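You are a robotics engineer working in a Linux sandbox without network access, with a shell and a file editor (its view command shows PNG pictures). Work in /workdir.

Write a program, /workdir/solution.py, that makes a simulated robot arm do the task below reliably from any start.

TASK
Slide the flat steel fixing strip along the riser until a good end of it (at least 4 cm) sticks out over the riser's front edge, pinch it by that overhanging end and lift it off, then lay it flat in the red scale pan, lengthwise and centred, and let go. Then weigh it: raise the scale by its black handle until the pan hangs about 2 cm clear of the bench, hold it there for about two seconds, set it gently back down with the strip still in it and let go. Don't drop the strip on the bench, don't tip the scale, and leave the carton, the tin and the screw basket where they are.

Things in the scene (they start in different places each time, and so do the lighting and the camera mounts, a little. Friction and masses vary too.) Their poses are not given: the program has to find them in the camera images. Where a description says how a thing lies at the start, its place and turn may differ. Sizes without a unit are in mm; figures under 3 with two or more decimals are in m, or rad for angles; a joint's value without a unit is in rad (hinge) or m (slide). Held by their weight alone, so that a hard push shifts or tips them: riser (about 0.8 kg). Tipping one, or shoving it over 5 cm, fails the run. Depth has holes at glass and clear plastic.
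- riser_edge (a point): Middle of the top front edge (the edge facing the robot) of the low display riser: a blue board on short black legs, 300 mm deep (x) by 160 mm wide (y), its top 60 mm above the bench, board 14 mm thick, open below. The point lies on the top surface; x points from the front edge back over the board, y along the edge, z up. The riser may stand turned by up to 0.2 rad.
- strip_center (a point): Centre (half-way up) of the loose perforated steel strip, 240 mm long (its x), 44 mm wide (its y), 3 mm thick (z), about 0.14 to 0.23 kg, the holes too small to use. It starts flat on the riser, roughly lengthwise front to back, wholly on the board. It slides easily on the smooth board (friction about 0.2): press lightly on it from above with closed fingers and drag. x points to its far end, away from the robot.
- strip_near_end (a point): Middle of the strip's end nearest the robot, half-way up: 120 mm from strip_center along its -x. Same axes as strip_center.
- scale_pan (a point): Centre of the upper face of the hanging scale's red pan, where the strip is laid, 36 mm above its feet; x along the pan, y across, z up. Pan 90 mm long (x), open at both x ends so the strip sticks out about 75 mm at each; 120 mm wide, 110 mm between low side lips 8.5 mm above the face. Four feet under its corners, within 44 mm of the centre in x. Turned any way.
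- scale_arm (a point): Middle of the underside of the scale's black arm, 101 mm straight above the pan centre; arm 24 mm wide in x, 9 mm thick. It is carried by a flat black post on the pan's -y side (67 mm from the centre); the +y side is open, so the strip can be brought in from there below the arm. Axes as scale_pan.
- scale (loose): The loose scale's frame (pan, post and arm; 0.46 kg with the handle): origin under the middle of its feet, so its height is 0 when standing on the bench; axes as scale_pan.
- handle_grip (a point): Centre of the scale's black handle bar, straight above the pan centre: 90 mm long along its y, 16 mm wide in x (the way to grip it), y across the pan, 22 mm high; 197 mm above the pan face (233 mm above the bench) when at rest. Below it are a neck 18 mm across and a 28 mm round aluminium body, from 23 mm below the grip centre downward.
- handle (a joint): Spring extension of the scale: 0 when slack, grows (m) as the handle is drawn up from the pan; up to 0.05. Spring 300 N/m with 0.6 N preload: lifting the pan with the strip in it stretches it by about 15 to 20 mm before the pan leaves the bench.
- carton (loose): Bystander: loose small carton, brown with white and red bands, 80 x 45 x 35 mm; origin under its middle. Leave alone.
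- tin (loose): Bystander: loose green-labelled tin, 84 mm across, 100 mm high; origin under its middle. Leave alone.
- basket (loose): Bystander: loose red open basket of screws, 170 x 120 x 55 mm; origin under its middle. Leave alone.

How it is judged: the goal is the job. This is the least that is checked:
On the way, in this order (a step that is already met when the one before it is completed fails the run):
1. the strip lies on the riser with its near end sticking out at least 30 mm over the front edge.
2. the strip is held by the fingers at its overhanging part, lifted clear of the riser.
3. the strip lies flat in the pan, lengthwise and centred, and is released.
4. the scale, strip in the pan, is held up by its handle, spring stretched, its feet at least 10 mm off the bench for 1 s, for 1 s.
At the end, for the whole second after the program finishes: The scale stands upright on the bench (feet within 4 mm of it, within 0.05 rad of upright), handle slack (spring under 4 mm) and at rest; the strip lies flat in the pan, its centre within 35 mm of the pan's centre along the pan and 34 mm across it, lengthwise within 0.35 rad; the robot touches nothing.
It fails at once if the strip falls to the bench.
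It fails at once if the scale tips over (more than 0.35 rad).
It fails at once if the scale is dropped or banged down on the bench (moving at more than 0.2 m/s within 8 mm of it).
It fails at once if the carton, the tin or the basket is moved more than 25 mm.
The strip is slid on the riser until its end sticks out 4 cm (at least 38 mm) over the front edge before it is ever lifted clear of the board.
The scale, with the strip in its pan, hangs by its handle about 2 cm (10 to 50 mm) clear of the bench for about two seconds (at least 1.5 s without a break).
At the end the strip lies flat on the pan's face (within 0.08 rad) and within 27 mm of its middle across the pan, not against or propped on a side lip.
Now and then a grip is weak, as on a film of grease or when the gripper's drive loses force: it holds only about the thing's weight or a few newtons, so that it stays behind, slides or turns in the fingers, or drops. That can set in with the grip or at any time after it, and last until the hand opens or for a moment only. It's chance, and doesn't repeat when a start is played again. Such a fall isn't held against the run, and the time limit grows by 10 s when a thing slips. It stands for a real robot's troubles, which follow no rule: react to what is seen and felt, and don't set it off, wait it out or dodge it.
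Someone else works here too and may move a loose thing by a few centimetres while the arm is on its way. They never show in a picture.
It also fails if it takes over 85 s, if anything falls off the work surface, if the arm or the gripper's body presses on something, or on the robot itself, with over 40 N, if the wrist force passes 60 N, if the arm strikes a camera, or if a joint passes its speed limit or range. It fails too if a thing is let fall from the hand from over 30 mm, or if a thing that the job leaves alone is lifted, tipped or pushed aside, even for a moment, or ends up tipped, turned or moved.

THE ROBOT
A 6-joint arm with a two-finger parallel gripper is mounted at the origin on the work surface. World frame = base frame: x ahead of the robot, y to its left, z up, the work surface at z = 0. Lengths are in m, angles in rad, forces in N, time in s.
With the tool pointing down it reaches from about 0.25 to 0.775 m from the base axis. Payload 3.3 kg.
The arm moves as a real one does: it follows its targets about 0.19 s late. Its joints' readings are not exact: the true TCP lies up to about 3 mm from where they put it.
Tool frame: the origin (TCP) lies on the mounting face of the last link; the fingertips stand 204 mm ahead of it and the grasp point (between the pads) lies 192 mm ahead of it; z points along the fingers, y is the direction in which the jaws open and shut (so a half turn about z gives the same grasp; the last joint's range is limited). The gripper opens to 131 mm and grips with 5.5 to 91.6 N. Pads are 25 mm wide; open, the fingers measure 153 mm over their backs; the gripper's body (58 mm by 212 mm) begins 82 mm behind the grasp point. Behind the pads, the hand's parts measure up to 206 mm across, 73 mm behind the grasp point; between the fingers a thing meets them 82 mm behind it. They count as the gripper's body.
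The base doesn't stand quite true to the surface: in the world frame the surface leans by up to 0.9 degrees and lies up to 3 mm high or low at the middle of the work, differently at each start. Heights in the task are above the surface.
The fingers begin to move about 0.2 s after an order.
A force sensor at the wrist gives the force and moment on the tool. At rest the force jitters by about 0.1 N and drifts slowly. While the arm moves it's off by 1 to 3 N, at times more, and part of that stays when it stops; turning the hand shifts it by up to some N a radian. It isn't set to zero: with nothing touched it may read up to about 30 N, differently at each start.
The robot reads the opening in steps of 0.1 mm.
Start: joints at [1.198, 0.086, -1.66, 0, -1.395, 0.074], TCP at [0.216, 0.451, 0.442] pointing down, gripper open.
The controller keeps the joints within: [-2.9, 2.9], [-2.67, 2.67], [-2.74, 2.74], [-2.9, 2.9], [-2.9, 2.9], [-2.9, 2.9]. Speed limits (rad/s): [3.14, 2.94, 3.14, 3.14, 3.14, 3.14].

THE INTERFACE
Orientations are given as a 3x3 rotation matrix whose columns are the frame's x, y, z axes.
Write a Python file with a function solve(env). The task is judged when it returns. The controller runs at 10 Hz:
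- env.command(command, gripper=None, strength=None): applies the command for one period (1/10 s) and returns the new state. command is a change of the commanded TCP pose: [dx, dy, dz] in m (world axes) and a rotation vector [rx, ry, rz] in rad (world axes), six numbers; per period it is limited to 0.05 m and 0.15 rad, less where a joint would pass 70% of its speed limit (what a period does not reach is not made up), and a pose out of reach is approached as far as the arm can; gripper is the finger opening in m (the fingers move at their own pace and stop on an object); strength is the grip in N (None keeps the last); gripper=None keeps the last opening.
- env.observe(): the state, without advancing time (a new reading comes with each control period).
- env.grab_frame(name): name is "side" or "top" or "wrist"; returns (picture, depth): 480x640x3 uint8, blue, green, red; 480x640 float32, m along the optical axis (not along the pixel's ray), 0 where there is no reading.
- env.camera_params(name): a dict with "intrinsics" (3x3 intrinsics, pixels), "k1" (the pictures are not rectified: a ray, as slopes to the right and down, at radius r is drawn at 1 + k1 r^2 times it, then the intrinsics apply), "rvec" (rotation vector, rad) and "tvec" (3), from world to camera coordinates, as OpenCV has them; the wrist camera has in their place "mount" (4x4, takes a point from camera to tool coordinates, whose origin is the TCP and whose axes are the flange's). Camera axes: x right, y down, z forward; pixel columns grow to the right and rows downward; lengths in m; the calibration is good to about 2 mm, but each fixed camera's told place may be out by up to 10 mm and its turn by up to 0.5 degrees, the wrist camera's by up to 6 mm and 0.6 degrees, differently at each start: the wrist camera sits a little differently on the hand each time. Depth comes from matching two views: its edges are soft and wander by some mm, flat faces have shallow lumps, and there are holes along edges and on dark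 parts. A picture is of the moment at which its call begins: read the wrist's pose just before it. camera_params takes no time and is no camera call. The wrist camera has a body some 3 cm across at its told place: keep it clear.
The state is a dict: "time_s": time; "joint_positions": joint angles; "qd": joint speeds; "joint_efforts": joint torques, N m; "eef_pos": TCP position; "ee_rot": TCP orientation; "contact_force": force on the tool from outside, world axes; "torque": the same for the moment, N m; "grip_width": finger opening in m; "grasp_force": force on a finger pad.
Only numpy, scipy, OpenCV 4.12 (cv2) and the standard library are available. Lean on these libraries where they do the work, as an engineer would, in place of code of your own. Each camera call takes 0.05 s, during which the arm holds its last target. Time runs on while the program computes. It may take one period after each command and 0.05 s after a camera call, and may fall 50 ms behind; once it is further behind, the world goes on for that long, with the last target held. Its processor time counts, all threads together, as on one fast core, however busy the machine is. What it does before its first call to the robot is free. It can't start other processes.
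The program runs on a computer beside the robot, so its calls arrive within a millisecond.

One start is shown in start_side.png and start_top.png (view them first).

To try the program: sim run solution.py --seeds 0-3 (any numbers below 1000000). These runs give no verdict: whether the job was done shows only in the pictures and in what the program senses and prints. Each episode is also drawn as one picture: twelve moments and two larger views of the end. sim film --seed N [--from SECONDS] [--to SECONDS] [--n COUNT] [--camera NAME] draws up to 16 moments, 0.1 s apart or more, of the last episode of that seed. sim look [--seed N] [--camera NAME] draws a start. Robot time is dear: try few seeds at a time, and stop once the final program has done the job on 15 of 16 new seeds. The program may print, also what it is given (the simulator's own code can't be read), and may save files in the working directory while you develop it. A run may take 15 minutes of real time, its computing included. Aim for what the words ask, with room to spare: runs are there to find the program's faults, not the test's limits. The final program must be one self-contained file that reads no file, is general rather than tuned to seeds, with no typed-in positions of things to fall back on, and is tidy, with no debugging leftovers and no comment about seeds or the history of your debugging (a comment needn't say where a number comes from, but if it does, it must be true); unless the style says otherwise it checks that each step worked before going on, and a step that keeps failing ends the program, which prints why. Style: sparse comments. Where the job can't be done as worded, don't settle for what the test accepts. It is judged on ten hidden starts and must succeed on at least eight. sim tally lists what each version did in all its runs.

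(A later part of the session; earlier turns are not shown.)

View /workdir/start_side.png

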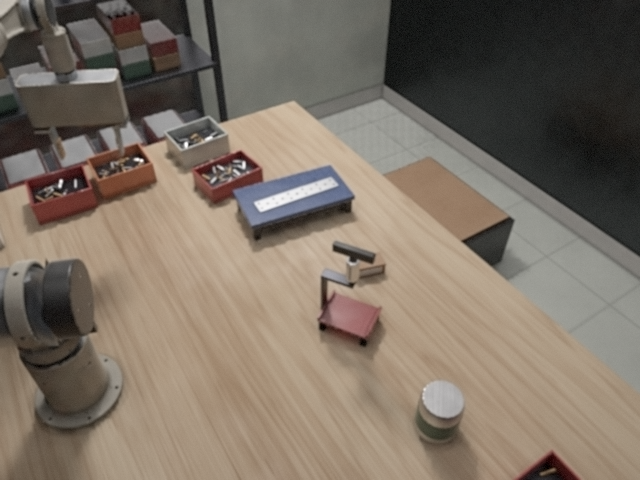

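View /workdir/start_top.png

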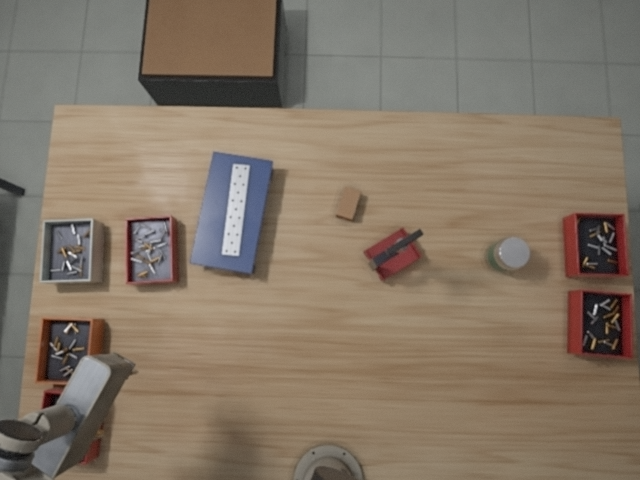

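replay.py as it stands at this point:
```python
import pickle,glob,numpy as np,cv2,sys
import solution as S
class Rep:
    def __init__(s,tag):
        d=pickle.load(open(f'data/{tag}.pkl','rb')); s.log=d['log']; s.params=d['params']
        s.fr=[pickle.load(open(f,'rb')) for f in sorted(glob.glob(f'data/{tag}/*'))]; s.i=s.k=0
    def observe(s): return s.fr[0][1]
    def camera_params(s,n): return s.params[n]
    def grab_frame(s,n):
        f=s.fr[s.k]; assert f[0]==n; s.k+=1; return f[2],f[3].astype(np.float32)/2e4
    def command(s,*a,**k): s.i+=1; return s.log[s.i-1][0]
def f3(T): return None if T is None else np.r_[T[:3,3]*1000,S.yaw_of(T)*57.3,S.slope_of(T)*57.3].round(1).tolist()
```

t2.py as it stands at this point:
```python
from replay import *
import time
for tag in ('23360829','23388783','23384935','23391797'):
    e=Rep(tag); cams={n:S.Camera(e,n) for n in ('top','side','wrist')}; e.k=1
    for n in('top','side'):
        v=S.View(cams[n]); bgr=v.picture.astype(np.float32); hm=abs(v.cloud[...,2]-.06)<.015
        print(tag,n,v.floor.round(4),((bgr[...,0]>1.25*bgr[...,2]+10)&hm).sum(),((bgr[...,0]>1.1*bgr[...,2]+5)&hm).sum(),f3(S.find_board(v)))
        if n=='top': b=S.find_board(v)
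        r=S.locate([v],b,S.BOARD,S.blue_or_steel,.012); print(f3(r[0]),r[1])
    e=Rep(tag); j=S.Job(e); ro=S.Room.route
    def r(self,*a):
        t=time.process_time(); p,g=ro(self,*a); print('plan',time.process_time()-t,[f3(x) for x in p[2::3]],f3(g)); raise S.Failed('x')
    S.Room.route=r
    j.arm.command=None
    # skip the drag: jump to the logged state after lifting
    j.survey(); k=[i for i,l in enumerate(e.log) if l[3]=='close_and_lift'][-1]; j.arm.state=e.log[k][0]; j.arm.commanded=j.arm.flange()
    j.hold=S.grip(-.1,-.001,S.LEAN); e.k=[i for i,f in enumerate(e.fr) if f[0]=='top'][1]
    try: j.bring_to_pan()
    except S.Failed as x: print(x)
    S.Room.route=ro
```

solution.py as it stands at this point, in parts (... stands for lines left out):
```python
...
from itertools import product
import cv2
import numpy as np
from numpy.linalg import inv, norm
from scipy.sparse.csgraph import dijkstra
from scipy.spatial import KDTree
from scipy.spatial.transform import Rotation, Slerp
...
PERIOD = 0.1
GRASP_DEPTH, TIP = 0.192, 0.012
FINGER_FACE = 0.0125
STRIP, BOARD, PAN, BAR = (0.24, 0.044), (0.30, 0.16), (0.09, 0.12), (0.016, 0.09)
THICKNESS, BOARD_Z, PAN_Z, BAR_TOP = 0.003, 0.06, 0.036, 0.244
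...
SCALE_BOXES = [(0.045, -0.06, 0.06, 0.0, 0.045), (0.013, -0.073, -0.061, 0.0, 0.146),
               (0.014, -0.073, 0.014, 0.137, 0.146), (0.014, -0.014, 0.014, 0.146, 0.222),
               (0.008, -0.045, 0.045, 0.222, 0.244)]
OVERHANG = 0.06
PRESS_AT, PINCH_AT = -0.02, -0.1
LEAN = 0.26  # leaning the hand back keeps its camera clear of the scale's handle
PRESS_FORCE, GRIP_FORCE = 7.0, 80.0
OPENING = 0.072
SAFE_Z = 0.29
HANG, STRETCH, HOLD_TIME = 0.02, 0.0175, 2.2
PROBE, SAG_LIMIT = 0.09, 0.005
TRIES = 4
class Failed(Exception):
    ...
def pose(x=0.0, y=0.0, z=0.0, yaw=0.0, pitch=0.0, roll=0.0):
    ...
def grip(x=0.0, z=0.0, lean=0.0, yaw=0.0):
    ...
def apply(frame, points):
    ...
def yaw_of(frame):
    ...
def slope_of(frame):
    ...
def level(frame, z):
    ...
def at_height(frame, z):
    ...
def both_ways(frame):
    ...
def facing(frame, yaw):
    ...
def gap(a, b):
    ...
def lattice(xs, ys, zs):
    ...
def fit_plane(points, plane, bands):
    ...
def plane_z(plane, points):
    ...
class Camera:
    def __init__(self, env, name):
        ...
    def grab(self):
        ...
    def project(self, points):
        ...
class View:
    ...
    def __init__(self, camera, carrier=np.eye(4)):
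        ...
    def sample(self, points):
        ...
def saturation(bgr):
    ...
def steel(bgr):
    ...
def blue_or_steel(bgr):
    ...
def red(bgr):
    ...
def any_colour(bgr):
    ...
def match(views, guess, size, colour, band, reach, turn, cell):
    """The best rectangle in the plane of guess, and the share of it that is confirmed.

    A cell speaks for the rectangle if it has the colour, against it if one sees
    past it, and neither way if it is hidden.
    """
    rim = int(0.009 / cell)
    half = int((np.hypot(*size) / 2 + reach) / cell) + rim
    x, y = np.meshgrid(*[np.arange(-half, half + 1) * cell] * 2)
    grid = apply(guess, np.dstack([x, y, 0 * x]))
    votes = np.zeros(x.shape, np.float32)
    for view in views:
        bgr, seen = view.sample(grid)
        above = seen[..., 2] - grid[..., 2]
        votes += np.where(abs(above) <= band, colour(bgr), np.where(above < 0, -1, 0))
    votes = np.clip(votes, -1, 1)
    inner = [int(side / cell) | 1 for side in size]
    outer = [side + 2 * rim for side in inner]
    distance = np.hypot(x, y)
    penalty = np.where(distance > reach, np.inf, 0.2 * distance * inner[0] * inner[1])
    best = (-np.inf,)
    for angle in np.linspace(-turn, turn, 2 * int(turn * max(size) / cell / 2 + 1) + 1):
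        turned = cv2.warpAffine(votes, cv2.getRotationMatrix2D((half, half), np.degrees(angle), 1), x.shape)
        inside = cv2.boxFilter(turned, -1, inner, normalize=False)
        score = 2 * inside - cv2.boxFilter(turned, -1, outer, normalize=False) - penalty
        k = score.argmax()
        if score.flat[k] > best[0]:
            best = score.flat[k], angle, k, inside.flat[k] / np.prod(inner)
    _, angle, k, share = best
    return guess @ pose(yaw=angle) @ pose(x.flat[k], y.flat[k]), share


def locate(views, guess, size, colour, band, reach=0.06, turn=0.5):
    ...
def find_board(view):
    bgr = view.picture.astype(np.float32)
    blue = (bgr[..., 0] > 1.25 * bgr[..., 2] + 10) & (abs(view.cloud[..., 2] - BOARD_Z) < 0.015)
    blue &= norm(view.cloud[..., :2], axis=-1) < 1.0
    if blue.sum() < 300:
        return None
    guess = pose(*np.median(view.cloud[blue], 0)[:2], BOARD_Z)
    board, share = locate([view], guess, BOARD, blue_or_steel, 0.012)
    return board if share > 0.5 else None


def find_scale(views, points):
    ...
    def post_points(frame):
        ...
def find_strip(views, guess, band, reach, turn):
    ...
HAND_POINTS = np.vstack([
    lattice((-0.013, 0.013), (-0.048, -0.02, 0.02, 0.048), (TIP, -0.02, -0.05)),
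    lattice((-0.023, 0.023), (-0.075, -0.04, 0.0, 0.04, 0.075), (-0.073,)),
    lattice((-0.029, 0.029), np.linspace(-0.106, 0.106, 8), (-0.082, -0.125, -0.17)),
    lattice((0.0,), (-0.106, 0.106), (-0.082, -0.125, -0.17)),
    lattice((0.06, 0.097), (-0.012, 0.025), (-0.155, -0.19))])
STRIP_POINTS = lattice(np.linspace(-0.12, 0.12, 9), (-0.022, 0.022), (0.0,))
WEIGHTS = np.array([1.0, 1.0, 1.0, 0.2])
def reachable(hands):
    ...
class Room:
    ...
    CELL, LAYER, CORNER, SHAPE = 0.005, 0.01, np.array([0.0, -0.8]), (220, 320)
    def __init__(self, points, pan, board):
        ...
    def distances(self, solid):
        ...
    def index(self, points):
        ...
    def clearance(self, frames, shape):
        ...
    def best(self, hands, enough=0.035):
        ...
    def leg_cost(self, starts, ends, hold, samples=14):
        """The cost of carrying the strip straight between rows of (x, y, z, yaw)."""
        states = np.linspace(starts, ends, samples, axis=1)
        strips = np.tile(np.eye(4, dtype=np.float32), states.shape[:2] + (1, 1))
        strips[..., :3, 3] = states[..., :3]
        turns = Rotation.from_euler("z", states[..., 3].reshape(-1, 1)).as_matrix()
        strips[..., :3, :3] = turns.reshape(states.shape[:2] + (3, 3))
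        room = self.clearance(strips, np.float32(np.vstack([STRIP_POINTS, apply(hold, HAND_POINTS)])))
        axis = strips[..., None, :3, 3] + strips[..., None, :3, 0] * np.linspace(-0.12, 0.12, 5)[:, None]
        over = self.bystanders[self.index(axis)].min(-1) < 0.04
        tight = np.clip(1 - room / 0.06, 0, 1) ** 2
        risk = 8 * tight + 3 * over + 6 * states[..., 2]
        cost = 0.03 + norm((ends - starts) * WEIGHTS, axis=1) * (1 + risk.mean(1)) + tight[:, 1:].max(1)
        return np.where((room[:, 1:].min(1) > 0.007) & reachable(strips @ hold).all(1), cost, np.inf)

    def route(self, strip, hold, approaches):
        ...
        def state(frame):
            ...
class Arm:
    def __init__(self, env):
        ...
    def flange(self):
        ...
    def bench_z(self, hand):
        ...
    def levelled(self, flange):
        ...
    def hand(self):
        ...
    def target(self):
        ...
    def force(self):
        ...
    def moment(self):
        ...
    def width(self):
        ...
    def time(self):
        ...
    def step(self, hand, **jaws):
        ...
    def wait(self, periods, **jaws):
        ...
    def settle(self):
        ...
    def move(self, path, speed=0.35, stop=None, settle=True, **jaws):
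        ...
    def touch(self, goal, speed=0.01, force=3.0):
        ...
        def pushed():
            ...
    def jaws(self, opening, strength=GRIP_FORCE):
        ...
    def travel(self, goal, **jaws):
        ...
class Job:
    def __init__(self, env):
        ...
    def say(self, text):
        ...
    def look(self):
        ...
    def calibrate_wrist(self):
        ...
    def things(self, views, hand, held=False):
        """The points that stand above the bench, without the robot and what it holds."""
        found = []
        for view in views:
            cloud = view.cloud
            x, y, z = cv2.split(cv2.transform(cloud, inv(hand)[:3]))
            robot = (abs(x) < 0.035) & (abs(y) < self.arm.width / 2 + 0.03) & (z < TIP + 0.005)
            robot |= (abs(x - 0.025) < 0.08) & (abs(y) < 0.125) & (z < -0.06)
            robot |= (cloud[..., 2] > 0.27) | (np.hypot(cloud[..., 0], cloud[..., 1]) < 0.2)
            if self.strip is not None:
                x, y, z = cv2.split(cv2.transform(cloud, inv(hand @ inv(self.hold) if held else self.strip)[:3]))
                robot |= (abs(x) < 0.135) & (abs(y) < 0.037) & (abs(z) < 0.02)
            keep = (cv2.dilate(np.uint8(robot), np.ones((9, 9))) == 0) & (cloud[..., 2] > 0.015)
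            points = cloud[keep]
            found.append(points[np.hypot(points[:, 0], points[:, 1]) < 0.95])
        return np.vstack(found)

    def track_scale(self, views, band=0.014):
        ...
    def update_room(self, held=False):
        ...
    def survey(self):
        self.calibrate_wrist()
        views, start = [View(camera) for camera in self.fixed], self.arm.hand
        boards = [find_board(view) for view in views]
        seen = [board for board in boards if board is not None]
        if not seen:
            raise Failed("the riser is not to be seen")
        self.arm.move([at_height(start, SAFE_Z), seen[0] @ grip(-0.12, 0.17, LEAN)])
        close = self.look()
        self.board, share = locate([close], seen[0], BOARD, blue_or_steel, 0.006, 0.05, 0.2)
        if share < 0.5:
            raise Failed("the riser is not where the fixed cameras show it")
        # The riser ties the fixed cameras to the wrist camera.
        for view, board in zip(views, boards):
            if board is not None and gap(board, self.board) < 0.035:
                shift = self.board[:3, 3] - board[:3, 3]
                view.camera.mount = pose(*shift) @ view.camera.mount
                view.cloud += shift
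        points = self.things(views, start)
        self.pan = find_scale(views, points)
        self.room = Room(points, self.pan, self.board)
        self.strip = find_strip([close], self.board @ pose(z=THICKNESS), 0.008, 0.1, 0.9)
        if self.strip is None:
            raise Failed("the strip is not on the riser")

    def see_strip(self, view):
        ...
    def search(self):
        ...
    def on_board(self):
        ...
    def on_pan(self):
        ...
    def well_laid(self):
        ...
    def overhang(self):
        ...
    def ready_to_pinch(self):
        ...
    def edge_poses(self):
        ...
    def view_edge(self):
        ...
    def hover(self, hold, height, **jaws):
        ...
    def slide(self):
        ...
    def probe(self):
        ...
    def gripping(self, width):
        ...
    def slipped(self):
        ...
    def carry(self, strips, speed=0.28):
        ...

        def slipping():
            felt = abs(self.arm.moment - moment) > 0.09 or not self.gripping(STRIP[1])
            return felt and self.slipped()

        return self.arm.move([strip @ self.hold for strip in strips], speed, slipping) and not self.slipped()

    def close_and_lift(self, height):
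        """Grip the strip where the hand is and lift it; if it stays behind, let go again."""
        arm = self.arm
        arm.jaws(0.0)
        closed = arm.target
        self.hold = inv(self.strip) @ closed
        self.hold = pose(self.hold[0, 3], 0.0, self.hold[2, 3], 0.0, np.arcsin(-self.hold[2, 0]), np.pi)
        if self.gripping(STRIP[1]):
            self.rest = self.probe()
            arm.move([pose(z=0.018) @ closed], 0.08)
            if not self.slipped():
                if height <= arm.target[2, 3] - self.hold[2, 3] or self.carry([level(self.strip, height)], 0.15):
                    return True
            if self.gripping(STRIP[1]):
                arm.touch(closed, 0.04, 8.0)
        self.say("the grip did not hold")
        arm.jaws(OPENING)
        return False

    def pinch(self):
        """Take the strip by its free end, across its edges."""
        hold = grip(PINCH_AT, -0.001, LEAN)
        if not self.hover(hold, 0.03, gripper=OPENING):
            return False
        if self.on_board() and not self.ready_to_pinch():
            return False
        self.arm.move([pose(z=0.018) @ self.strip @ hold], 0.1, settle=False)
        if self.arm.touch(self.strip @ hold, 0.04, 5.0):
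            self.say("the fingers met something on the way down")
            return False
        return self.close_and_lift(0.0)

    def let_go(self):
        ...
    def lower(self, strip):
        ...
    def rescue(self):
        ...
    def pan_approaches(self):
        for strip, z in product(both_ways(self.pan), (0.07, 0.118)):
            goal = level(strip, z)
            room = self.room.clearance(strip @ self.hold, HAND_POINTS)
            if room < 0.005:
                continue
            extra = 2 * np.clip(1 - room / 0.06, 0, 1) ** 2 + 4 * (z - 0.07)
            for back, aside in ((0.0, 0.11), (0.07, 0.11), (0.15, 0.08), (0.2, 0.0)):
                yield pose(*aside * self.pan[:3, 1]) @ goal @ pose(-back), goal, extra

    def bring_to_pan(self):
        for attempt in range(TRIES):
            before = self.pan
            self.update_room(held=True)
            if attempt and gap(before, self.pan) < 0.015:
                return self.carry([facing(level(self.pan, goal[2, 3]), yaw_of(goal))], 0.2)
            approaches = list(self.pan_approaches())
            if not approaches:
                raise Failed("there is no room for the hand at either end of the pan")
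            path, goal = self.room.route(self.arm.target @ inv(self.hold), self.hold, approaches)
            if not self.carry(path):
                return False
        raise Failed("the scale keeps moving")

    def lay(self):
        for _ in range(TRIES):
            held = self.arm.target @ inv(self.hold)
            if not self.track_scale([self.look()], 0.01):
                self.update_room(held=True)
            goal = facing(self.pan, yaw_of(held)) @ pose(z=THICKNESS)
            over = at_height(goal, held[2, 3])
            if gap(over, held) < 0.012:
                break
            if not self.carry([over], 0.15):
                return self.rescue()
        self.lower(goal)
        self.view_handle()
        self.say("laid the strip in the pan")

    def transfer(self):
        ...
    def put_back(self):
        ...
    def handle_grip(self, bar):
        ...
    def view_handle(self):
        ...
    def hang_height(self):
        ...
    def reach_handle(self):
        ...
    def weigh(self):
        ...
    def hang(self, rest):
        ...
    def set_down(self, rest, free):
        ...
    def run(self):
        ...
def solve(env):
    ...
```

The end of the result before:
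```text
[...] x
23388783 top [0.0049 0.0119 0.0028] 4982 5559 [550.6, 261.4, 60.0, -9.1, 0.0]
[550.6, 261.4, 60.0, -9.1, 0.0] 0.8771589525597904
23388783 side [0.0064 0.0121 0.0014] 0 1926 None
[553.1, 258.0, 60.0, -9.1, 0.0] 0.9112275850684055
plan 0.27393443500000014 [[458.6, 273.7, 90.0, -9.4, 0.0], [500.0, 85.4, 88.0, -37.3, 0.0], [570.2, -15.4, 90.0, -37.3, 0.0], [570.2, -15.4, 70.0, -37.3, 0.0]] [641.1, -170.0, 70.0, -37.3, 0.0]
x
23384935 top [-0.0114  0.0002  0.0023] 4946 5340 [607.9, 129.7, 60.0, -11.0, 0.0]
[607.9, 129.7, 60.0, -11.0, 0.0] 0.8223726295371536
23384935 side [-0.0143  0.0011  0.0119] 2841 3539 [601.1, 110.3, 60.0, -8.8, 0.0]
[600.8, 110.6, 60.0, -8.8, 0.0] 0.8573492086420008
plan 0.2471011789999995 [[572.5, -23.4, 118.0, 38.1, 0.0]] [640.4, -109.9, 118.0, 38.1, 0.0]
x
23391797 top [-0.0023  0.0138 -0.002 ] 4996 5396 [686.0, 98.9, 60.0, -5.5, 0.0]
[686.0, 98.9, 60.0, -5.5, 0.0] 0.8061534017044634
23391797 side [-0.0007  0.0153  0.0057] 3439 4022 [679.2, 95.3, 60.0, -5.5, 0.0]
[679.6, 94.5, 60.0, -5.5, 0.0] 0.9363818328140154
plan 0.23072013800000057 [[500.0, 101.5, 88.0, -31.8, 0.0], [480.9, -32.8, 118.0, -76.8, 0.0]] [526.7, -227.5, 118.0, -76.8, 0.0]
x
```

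```bash
cd /workdir; grep -n -E "track_scale|carry|survey" data/23388783.txt; python3 - <<'E'
from replay import *
for tag,t,p in(('23388783',17.2,[.641,-.170]),('23360829',3.6,[.64,-.13])):
    e=Rep(tag)
    for s,c,g,ph in e.log:
        if t-1.6<s['time_s']<t+.5:
            G=s['eef_pos']+s['ee_rot'][:,2]*.192; print(round(s['time_s'],2),ph,G.round(3),np.linalg.norm(G[:2]-p).round(3),np.linalg.norm(G-np.r_[p,0.1]).round(3))
E
head -3 data/23360829.txt
```

```text
1:  2.4 survey None ([543.5, 261.6, 60.0, -9.8, 0.0], [641.9, -170.6, 36.0, -39.6, 0.0], [556.7, 252.9, 62.9, 1.4, 0.2])
10: 13.6 track_scale True [641.1, -170.0, 36.0, -37.3, 0.0]
15: 16.4 carry True 
16: 16.4 track_scale True [641.4, -172.8, 36.0, -38.8, 0.0]
19: 18.1 carry True 
21: 18.1 track_scale True [657.7, -179.6, 36.0, -38.8, 0.0]
23: 18.8 carry True 
24: 18.8 track_scale True [657.1, -180.3, 36.0, -38.8, 0.0]
27: 24.5 track_scale True [658.1, -182.4, 36.0, -38.8, 0.0]
30: 24.5 track_scale True [657.4, -183.2, 36.0, -38.8, 0.0]
32: 25.2 track_scale True [658.1, -182.4, 36.0, -38.8, 0.0]
47: 33.6 track_scale True [659.5, -182.2, 36.0, -38.8, 0.0]
15.62 carry [0.442 0.047 0.073] 0.295 0.296
15.72 carry [0.464 0.047 0.072] 0.28 0.281
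15.88 carry [0.483 0.046 0.07 ] 0.267 0.269
15.97 carry [0.487 0.045 0.069] 0.265 0.266
16.07 carry [0.489 0.045 0.069] 0.264 0.265
16.18 carry [0.49  0.045 0.069] 0.263 0.265
16.27 carry [0.49  0.045 0.069] 0.263 0.265
16.38 carry [0.491 0.045 0.069] 0.263 0.264
16.62 carry [0.491 0.045 0.068] 0.262 0.264
16.73 carry [0.492 0.042 0.068] 0.259 0.261
16.88 carry [0.496 0.03  0.068] 0.247 0.249
16.98 carry [0.502 0.02  0.068] 0.236 0.238
17.07 carry [0.509 0.005 0.068] 0.22 0.222
17.18 carry [ 0.516 -0.011  0.068] 0.202 0.205
17.27 carry [ 0.524 -0.028  0.068] 0.184 0.187
17.38 carry [ 0.532 -0.045  0.067] 0.166 0.169
17.48 carry [ 0.54  -0.062  0.067] 0.147 0.151
17.57 carry [ 0.548 -0.079  0.067] 0.13 0.134
17.68 carry [ 0.555 -0.094  0.067] 0.115 0.119
2.01 survey [0.516 0.138 0.237] 0.296 0.326
2.11 survey [0.526 0.127 0.235] 0.281 0.312
2.21 survey [0.532 0.122 0.233] 0.274 0.305
2.31 survey [0.534 0.121 0.232] 0.272 0.302
2.41 survey [0.534 0.12  0.231] 0.272 0.302
2.51 survey [0.535 0.12  0.231] 0.271 0.301
2.8 slide [0.535 0.119 0.231] 0.27 0.3
2.9 slide [0.538 0.119 0.229] 0.269 0.298
3.0 slide [0.545 0.118 0.223] 0.266 0.293
3.1 slide [0.555 0.117 0.212] 0.262 0.285
3.2 slide [0.568 0.116 0.197] 0.256 0.274
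3.3 slide [0.584 0.114 0.178] 0.25 0.262
3.4 slide [0.6   0.112 0.157] 0.245 0.251
3.5 slide [0.615 0.109 0.138] 0.241 0.244
3.6 slide [0.626 0.108 0.123] 0.238 0.239
3.7 slide [0.633 0.107 0.113] 0.237 0.237
3.8 slide [0.636 0.106 0.109] 0.236 0.236
3.9 slide [0.636 0.106 0.109] 0.236 0.237
4.0 slide [0.636 0.107 0.11 ] 0.237 0.237
  2.5 survey None ([652.8, 133.8, 60.0, 1.9, 0.0], [644.0, -175.4, 36.0, -97.6, 0.0], [656.0, 106.9, 62.6, 0.5, 0.2])
  4.1 see_strip True [657.0, 105.9, 62.7, -0.4, 0.1]
 10.7 see_strip True [561.9, 127.9, 62.6, 0.5, 0.0]
```

```bash
cd /workdir; python3 - <<'E'
s=open('solution.py').read()
def rep(a,b):
    global s
    assert s.count(a)==1,a
    s=s.replace(a,b)
rep("1.25 * bgr[..., 2] + 10","1.1 * bgr[..., 2] + 5")
rep("risk = 8 * tight + 3 * over + 6 * states[..., 2]","risk = 10 * tight + 3 * over + 5 * states[..., 2]")
rep("+ tight[:, 1:].max(1)","+ 3 * tight[:, 1:].max(1) ** 1.5")
rep('''        boards = [find_board(view) for view in views]
        seen = [board for board in boards if board is not None]
''','''        seen = [board for board in map(find_board, views) if board is not None]
''')
rep('''        for view, board in zip(views, boards):
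            if board is not None and gap(board, self.board) < 0.035:
''','''        for view in views:
            board, share = locate([view], self.board, BOARD, blue_or_steel, 0.012, 0.035, 0.05)
            if share > 0.5:
''')
rep('''            goal = level(strip, z)
            room''','''            room''')
rep('''            for back, aside in ((0.0, 0.11), (0.07, 0.11), (0.15, 0.08), (0.2, 0.0)):
                yield pose(*aside * self.pan[:3, 1]) @ goal @ pose(-back), goal, extra
''','''            # The goal stays short of the pan's middle, in case the scale is moved meanwhile.
            goal, *entries = [pose(*aside * self.pan[:3, 1]) @ level(strip, z) @ pose(-back) for back, aside
                              in ((0.015, 0.025), (0.0, 0.12), (0.07, 0.12), (0.15, 0.08), (0.2, 0.02))]
            yield from ((entry, goal, extra) for entry in entries)
''')
rep('''            before = self.pan
            self.update_room(held=True)
            if attempt and gap(before, self.pan) < 0.015:
                return self.carry([facing(level(self.pan, goal[2, 3]), yaw_of(goal))], 0.2)
''','''            before = self.pan
            self.update_room(held=True)
            if goal is not None and gap(before, self.pan) < 0.015:
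                return self.carry([self.pan @ inv(before) @ goal], 0.15)
''')
rep('''        for attempt in range(TRIES):
            before = self.pan''','''        goal = None
        for _ in range(TRIES):
            before = self.pan''')
rep("if gap(over, held) < 0.012:","if gap(over, held) < 0.01:")
open('solution.py','w').write(s)
E
python3 t2.py | grep plan; sim run dev.py --seeds 3,6,7,8 2>&1 || sim run dev.py --seeds 6-8
```

```text
plan 0.25932756700000015 [[400.0, -33.5, 88.0, 21.1, 0.0], [400.0, -193.5, 88.0, 62.2, 0.0], [400.0, -353.6, 88.0, 21.1, 0.0], [600.0, -193.5, 88.0, 41.6, 0.0], [700.0, -193.5, 88.0, 62.2, 0.0], [743.5, -167.7, 70.0, 82.8, 0.0]] [647.4, -170.7, 70.0, 82.8, 0.0]
plan 0.2707887529999997 [[458.6, 273.7, 90.0, -9.4, 0.0], [495.5, -26.0, 90.0, -38.7, 0.0], [495.5, -26.0, 70.0, -38.7, 0.0]] [643.0, -137.6, 70.0, -38.7, 0.0]
plan 0.3086123729999999 [[500.0, 136.1, 88.0, -5.5, 0.0], [511.8, -61.5, 70.0, 39.5, 0.0]] [614.6, -99.9, 70.0, 39.5, 0.0]
plan 0.2617347920000004 [[400.0, 101.5, 88.0, -31.3, 0.0], [499.3, -28.3, 118.0, -76.3, 0.0]] [548.1, -206.9, 118.0, -76.3, 0.0]
seed 3: ran (38.86 s, 0.51 s of it while the program computed)
  peaks (forces smoothed over 0.04 s; joint_speed as a share of its limit): {'wrist_N': 15.31, 'joint_speed': 0.53}; upsets: ['scale was moved 25 mm at 3.7 s']
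  printed:
     11.2 s  slid: the strip sticks out 61 mm
     14.5 s  lifted the strip by its end
     28.5 s  laid the strip in the pan
     34.3 s  held the scale 19 mm above the bench
     37.5 s  done
    cal [-0.3 -0.9] z -5.2 [[-1.4, 9.9], [-7.1, 4.8]]
    strip in pan [-0.0, 3.0, 2.8, -0.5, 0.7] maxq [1.2  1.05 2.28 0.31 1.68 2.04]
    tag 23564554
seed 6: ran (35.59 s, 0.59 s of it while the program computed)
  peaks (forces smoothed over 0.04 s; joint_speed as a share of its limit): {'wrist_N': 16.08, 'joint_speed': 0.43}
  printed:
     11.1 s  slid: the strip sticks out 61 mm
     14.5 s  lifted the strip by its end
     25.2 s  laid the strip in the pan
     31.0 s  held the scale 19 mm above the bench
     34.2 s  done
    cal [ 0.4 -2.6] z -6.4 [[0.3, 6.0], [-4.7, 7.2]]
    strip in pan [0.0, 1.0, 2.9, -0.5, 0.1] maxq [1.2  0.53 2.5  0.25 1.53 1.31]
    tag 23561942
seed 7: ran (36.17 s, 0.62 s of it while the program computed)
  peaks (forces smoothed over 0.04 s; joint_speed as a share of its limit): {'wrist_N': 16.54, 'joint_speed': 0.62}
  printed:
     10.8 s  slid: the strip sticks out 58 mm
     14.2 s  lifted the strip by its end
     25.7 s  laid the strip in the pan
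     31.6 s  held the scale 21 mm above the bench
     34.8 s  done
    cal [0.4 0.6] z -3.4 [[-1.7, 3.2], [8.5, 4.2]]
    strip in pan [-2.0, 1.0, 2.8, -0.5, 0.6] maxq [1.2  0.62 2.39 0.31 1.51 2.05]
    tag 23562639
seed 8: ran (27.67 s, 0.42 s of it while the program computed)
  peaks (forces smoothed over 0.04 s; joint_speed as a share of its limit): {'wrist_N': 15.99, 'joint_speed': 0.31}
  printed:
     10.8 s  slid: the strip sticks out 59 mm
     15.1 s  the grip did not hold
     21.1 s  the grip did not hold
     26.2 s  lifted the strip by its end
    EXC Traceback (most recent call last):
      File "/workdir/dev.py", line 28, in solve
        try: job.run()
             ~~~~~~~^^
      File "solution.py", line 926, in run
        weighed = bool(action())
                       ~~~~~~^^
      File "solution.py", line 810, in transfer
        if from_board and not self.bring_to_pan():
                              ~~~~~~~~~~~~~~~~~^^
      File "/workdir/dev.py", line 22, in w
        e.phase.append(name); r=fn(*a,**k); e.phase.pop()
                                ~~^^^^^^^^
      File "solution.py", line 774, in bring_to_pan
        raise Failed("there is no room for the hand at either end of the pan")
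    S.Failed: there is no room for the hand at either end of the pan
    
    cal [1.9 1.1] z -2.4 [[0.3, 7.1], [4.5, 14.5]]
    strip in pan [-508.5, 165.6, 26.9, 88.1, 0.2] maxq [1.2  0.59 2.13 0.18 1.45 0.56]
    tag 23553559
seed 3 drawn, picture: /workdir/pics/film_13_3.png
seed 6 drawn, picture: /workdir/pics/film_13_6.png
seed 7 drawn, picture: /workdir/pics/film_13_7.png
seed 8 drawn, picture: /workdir/pics/film_13_8.png
4 run
```

```bash
cd /workdir; cat data/23553559.txt; cat > t3.py <<'E'
from replay import *
e=Rep('23553559'); j=S.Job(e)
try: j.run()
except Exception as x: print(repr(x))
R=j.room
for w in S.both_ways(j.pan):
    H=S.apply(w@j.hold,S.HAND_POINTS); c=np.array([R.clearance(np.eye(4),h[None]) for h in H]); print(f3(w),H[c<.01].round(3))
cv2.imwrite('m.png',np.vstack([np.hstack([cv2.resize(np.uint8(np.clip(R.layers[k]/.1,0,1)*255)[::-1,::-1],(640,440)) for k in (2,7,10)]),np.hstack([e.fr[k][2] for k in (-2,-1,-3)])[...,1]]))
f0=e.log[0][0]['contact_force']
for s,c,g,ph in e.log:
    if ph in('close_and_lift',): print(ph,round(s['time_s'],1),(s['eef_pos'][2]*1000).round(1),(c[2]*1000).round(2),(s['contact_force']-f0).round(1),round(s['grip_width'],4),round(s['grasp_force'],1),(s['ee_rot'].T@s['torque']).round(2))
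E
python3 t3.py
```

View /workdir/m.png

```text
  2.4 survey None ([647.0, 225.9, 60.0, 6.0, 0.0], [477.1, -314.8, 36.0, -80.8, 0.0], [630.8, 218.0, 62.9, 22.7, 0.2])
  4.1 see_strip True [631.7, 218.4, 63.0, 22.7, 0.1]
 10.8 see_strip True [557.9, 213.6, 62.9, 7.3, 0.1]
 10.8 slide None -0.002422682107875204
 11.9 see_strip True [557.9, 213.6, 63.0, 7.3, 0.1]
 13.4 probe 0.0008 
 14.2 probe -0.0059 
 15.7 close_and_lift False 
 15.7 pinch False 
 16.8 see_strip True [558.9, 213.7, 62.9, 7.3, 0.2]
 17.9 see_strip True [558.9, 213.7, 62.9, 7.3, 0.0]
 19.4 probe 0.001 
 20.2 probe -0.0065 
 21.7 close_and_lift False 
 21.7 pinch False 
 22.8 see_strip True [558.9, 213.7, 62.9, 7.3, 0.2]
 23.9 see_strip True [558.9, 213.7, 62.9, 7.3, 0.2]
 25.4 probe 0.001 
 26.2 probe 0.0002 
 26.2 close_and_lift True 
 26.2 pinch True 
 26.2 track_scale True [477.1, -314.8, 36.0, -80.8, 0.0]
 10.8 s  slid: the strip sticks out 59 mm
 15.1 s  the grip did not hold
 21.1 s  the grip did not hold
 26.2 s  lifted the strip by its end
Failed('there is no room for the hand at either end of the pan')
[477.1, -314.8, 36.0, -80.8, 0.0] [[ 0.507 -0.199  0.02 ]
 [ 0.511 -0.224  0.027]]
[477.1, -314.8, 36.0, 99.2, 0.0] [[ 0.478 -0.442  0.08 ]
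 [ 0.514 -0.42   0.02 ]
 [ 0.516 -0.428  0.051]
 [ 0.517 -0.435  0.08 ]
 [ 0.542 -0.415  0.02 ]
 [ 0.543 -0.423  0.051]
 [ 0.545 -0.431  0.08 ]
 [ 0.443 -0.406  0.027]
 [ 0.471 -0.401  0.027]
 [ 0.51  -0.395  0.027]
 [ 0.512 -0.403  0.058]
 [ 0.513 -0.411  0.087]
 [ 0.538 -0.39   0.027]
 [ 0.539 -0.398  0.058]
 [ 0.541 -0.406  0.087]
 [ 0.5   -0.454  0.1  ]
 [ 0.539 -0.448  0.1  ]
 [ 0.574 -0.442  0.1  ]
 [ 0.516 -0.46   0.107]
 [ 0.546 -0.455  0.107]]
close_and_lift 13.0 247.9 0.0 [-0.6  1.7 -0.2] 0.072 0.0 [ 0.05 -0.36  0.03]
close_and_lift 13.1 247.9 0.0 [-0.7  1.9 -0. ] 0.072 0.0 [ 0.03 -0.4   0.03]
close_and_lift 13.2 247.9 0.0 [-1.   2.  -0.3] 0.0575 0.0 [ 0.04 -0.36  0.03]
close_and_lift 13.3 247.9 0.0 [-0.7  1.9 -0.5] 0.0428 80.0 [-0.02 -0.38  0.04]
close_and_lift 13.4 247.9 0.0 [-0.6  1.6 -0.2] 0.0428 80.0 [-0.02 -0.37  0.05]
close_and_lift 13.6 247.9 6.0 [-0.6  1.8  1. ] 0.0431 49.3 [ 0.   -0.3   0.02]
close_and_lift 13.7 248.0 6.0 [ 0.   2.3 -1.6] 0.0431 48.6 [ 0.09 -0.36  0.02]
close_and_lift 13.8 250.7 6.0 [-1.4  2.2 -1.4] 0.0431 48.6 [ 0.04 -0.49  0.01]
close_and_lift 13.9 257.5 0.0 [-1.2  1.5 -0.4] 0.0431 48.6 [ 0.02 -0.48  0.03]
close_and_lift 14.0 263.1 0.0 [-0.7  1.8 -0.2] 0.0431 48.6 [ 0.01 -0.4   0.05]
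close_and_lift 14.1 264.9 0.0 [-1.   2.1 -1.3] 0.0428 80.0 [ 0.03 -0.52  0.03]
close_and_lift 14.2 264.9 0.0 [-0.8  1.9 -1.5] 0.0428 80.0 [ 0.04 -0.51  0.03]
close_and_lift 14.3 265.1 -3.6 [-0.6  1.9 -1.4] 0.0428 80.0 [ 0.   -0.53  0.05]
close_and_lift 14.4 265.1 -3.6 [-0.9  1.8 -1.6] 0.0428 80.0 [ 0.01 -0.52  0.02]
close_and_lift 14.5 264.4 -3.6 [-0.4  2.  -1.1] 0.0428 80.0 [ 0.04 -0.54  0.02]
close_and_lift 14.6 261.2 -3.6 [-0.4  2.1 -0.3] 0.0428 80.0 [ 0.03 -0.29  0.03]
close_and_lift 14.7 256.4 -3.6 [-0.2  2.2  0.7] 0.0428 80.0 [ 0.07  0.09 -0.06]
close_and_lift 14.8 251.8 0.0 [-0.1  2.1  0.3] 0.0428 80.0 [0.02 0.18 0.  ]
close_and_lift 14.9 249.1 0.0 [-0.9  1.7  2.2] 0.0428 80.0 [ 0.02  0.27 -0.04]
close_and_lift 15.0 248.8 0.0 [-2.4  1.3  8.5] 0.0428 80.0 [-0.22  0.12  0.03]
close_and_lift 15.1 248.8 1.59 [-2.2  1.1  7.6] 0.0428 80.0 [-0.29  0.1   0.02]
close_and_lift 15.2 248.8 0.0 [-2.5  1.9  7.4] 0.0428 80.0 [-0.15  0.07  0.  ]
close_and_lift 15.3 248.8 0.0 [-2.4  2.   7.2] 0.0428 80.0 [-0.07  0.06 -0.02]
close_and_lift 15.4 248.8 0.0 [-0.3  2.1  0.3] 0.0572 0.0 [ 0.04 -0.32  0.03]
close_and_lift 15.5 248.7 0.0 [-0.8  1.8 -0. ] 0.0701 0.0 [ 0.05 -0.38  0.02]
close_and_lift 15.6 248.8 0.0 [-0.7  1.7 -0. ] 0.0717 0.0 [ 0.02 -0.39  0.02]
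close_and_lift 15.7 248.7 0.0 [-0.7  2.  -0.1] 0.072 0.0 [ 0.05 -0.38  0.01]
close_and_lift 19.0 247.8 0.0 [-1.   1.8  0.2] 0.072 0.0 [ 0.04 -0.37  0.05]
close_and_lift 19.1 247.9 0.0 [-0.9  1.8  0.1] 0.072 0.0 [ 0.03 -0.38  0.02]
close_and_lift 19.2 247.8 0.0 [-0.9  1.9  0. ] 0.0575 0.0 [ 0.05 -0.38  0.01]
close_and_lift 19.3 247.9 0.0 [-1.1  2.   0. ] 0.0428 80.0 [ 0.05 -0.39  0.02]
close_and_lift 19.4 247.9 0.0 [-1.2  1.9 -0.2] 0.0428 80.0 [ 0.05 -0.41  0.02]
close_and_lift 19.6 247.8 6.0 [-1.1  1.8  1.4] 0.0434 30.7 [ 0.01 -0.27  0.03]
close_and_lift 19.7 248.0 6.0 [-0.2  2.7 -0.7] 0.0434 29.8 [ 0.09 -0.36  0.02]
close_and_lift 19.8 250.7 6.0 [-1.4  1.2 -1.6] 0.0434 29.8 [ 0.03 -0.49  0.01]
close_and_lift 19.9 257.4 0.0 [-1.1  1.9 -0.5] 0.0434 29.8 [ 0.02 -0.46  0.02]
close_and_lift 20.0 263.1 0.0 [-0.9  1.7 -0. ] 0.0434 29.8 [ 0.02 -0.4   0.04]
close_and_lift 20.1 264.8 0.0 [-1.   2.1 -1.1] 0.0428 80.0 [ 0.03 -0.55  0.02]
close_and_lift 20.2 264.9 0.0 [-1.1  1.9 -1.7] 0.0428 80.0 [ 0.03 -0.53  0.01]
close_and_lift 20.3 265.0 -3.6 [-1.   1.8 -1.5] 0.0428 80.0 [ 0.02 -0.54  0.03]
close_and_lift 20.4 265.0 -3.6 [-0.9  1.8 -1.6] 0.0428 80.0 [ 0.03 -0.54  0.02]
close_and_lift 20.5 264.3 -3.6 [-1.4  1.7 -1.5] 0.0428 80.0 [ 0.02 -0.55  0.04]
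close_and_lift 20.6 261.2 -3.6 [-0.4  1.9 -0. ] 0.0428 80.0 [ 0.02 -0.3   0.03]
close_and_lift 20.7 256.3 -3.6 [-0.3  2.1  0.7] 0.0428 80.0 [ 0.05  0.07 -0.02]
close_and_lift 20.8 251.8 0.0 [-0.3  1.9  0.7] 0.0428 80.0 [0.02 0.17 0.01]
close_and_lift 20.9 249.0 0.0 [-0.4  2.2  1.1] 0.0428 80.0 [ 0.02  0.19 -0.02]
close_and_lift 21.0 248.5 0.0 [-2.3  1.5  7. ] 0.0428 80.0 [-0.15  0.1   0.02]
close_and_lift 21.1 248.6 1.37 [-2.   1.3  5.2] 0.0428 80.0 [-0.21  0.07  0.04]
close_and_lift 21.2 248.6 0.0 [-1.8  1.3  5.5] 0.0428 80.0 [-0.19  0.08  0.03]
close_and_lift 21.3 248.6 0.0 [-1.8  1.9  4.4] 0.0428 80.0 [-0.03  0.06  0.  ]
close_and_lift 21.4 248.5 0.0 [-0.6  1.9  0.2] 0.0572 0.0 [ 0.06 -0.34  0.01]
close_and_lift 21.5 248.5 0.0 [-1.1  1.7  0. ] 0.0701 0.0 [ 0.04 -0.39  0.03]
close_and_lift 21.6 248.5 0.0 [-1.   1.7 -0.1] 0.0717 0.0 [ 0.03 -0.39  0.03]
close_and_lift 21.7 248.5 0.0 [-0.9  1.8  0. ] 0.072 0.0 [ 0.03 -0.39  0.03]
close_and_lift 25.0 247.7 0.0 [-0.5  2.2  0.2] 0.072 0.0 [ 0.05 -0.37  0.03]
close_and_lift 25.1 247.7 0.0 [-0.8  1.8 -0.1] 0.072 0.0 [ 0.02 -0.4   0.02]
close_and_lift 25.2 247.7 0.0 [-0.7  1.8 -0. ] 0.0575 0.0 [ 0.03 -0.37  0.03]
close_and_lift 25.3 247.7 0.0 [-0.7  1.8  0.1] 0.0428 80.0 [ 0.01 -0.37  0.05]
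close_and_lift 25.4 247.7 0.0 [-0.8  1.8  0.1] 0.0428 80.0 [ 0.03 -0.4   0.03]
close_and_lift 25.6 247.7 6.0 [-0.3  2.   1.7] 0.0428 80.0 [ 0.05 -0.19  0.02]
close_and_lift 25.7 247.8 6.0 [ 0.1  2.6 -1.1] 0.0428 80.0 [ 0.1  -0.35  0.01]
close_and_lift 25.8 250.5 6.0 [-0.7  1.5 -2.4] 0.0428 80.0 [ 0.02 -0.56  0.01]
close_and_lift 25.9 257.1 0.0 [-1.1  1.1 -0.8] 0.0428 80.0 [ 0.03 -0.62  0.02]
close_and_lift 26.0 262.8 0.0 [-0.7  1.9 -0.3] 0.0428 80.0 [ 0.06 -0.55  0.02]
close_and_lift 26.1 264.6 0.0 [-0.8  1.8 -1.2] 0.0428 80.0 [ 0.05 -0.58  0.01]
close_and_lift 26.2 264.7 0.0 [-1.2  1.8 -1.5] 0.0428 80.0 [ 0.03 -0.61  0.03]
```

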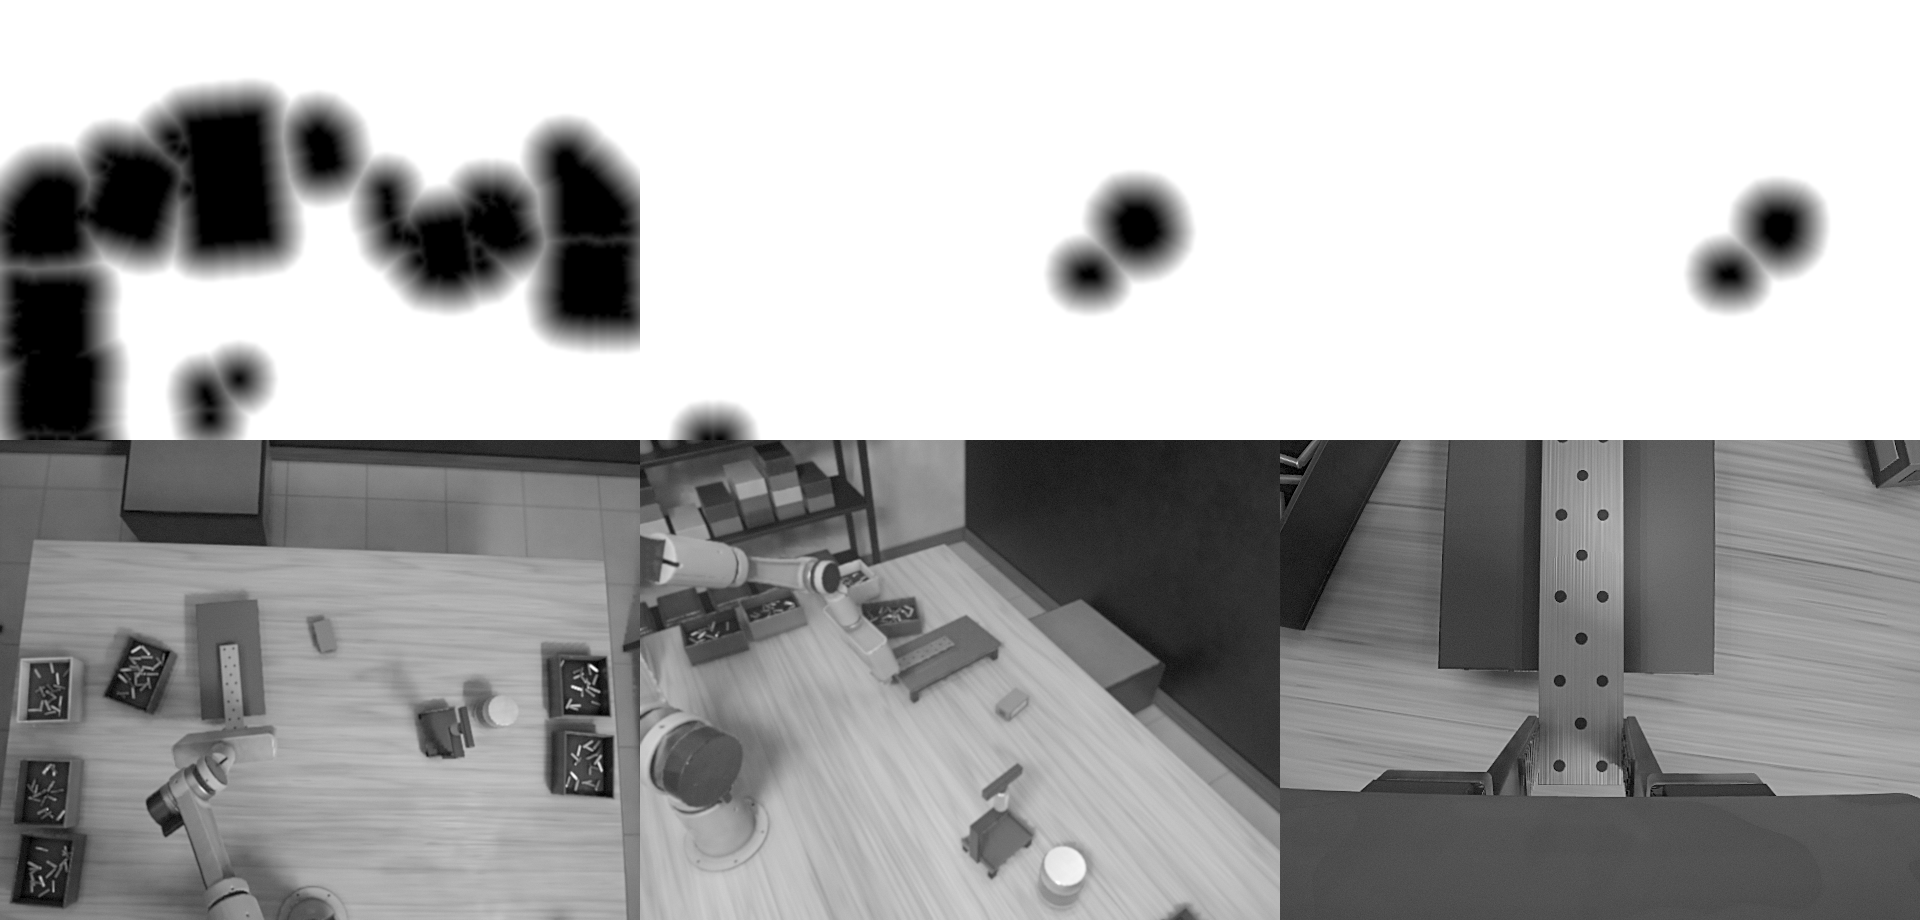

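```bash
cd /workdir; cat > t4.py <<'E'
from replay import *
e=Rep('23553559'); j=S.Job(e); j.survey(); e.k=1
for c in j.fixed:
    v=S.View(c); P=S.apply(np.linalg.inv(j.pan),v.cloud.reshape(-1,3)); m=(abs(P[:,2]+.036-.1)<.01)&(np.hypot(P[:,0],P[:,1])<.25)&(P[:,0]>.06)
    print(np.percentile(P[m,:2],[1,50,99],axis=0).round(4))
E
python3 t4.py; time (for s in $(seq 9 38); do sim look --seed $s --camera top; done) | tail -1; python3 -c "
import cv2,numpy as np
im=[cv2.putText(cv2.imread(f'pics/look_{i}.png')[110:350,190:590].copy(),str(i-1),(5,20),0,.7,(0,0,0),2) for i in range(10,40)]
cv2.imwrite('m.png',np.vstack([np.hstack(im[i:i+5]) for i in range(0,30,5)]))"; ls pics | grep look | wc -l
```

View /workdir/m.png

```text
[[ 0.1066 -0.0086]
 [ 0.1391  0.0258]
 [ 0.1763  0.0616]]
[[ 0.1108 -0.0082]
 [ 0.1456  0.0263]
 [ 0.1777  0.0647]]
picture: /workdir/pics/look_39.png
39

real	1m7.552s
user	0m1.172s
sys	0m0.275s
```

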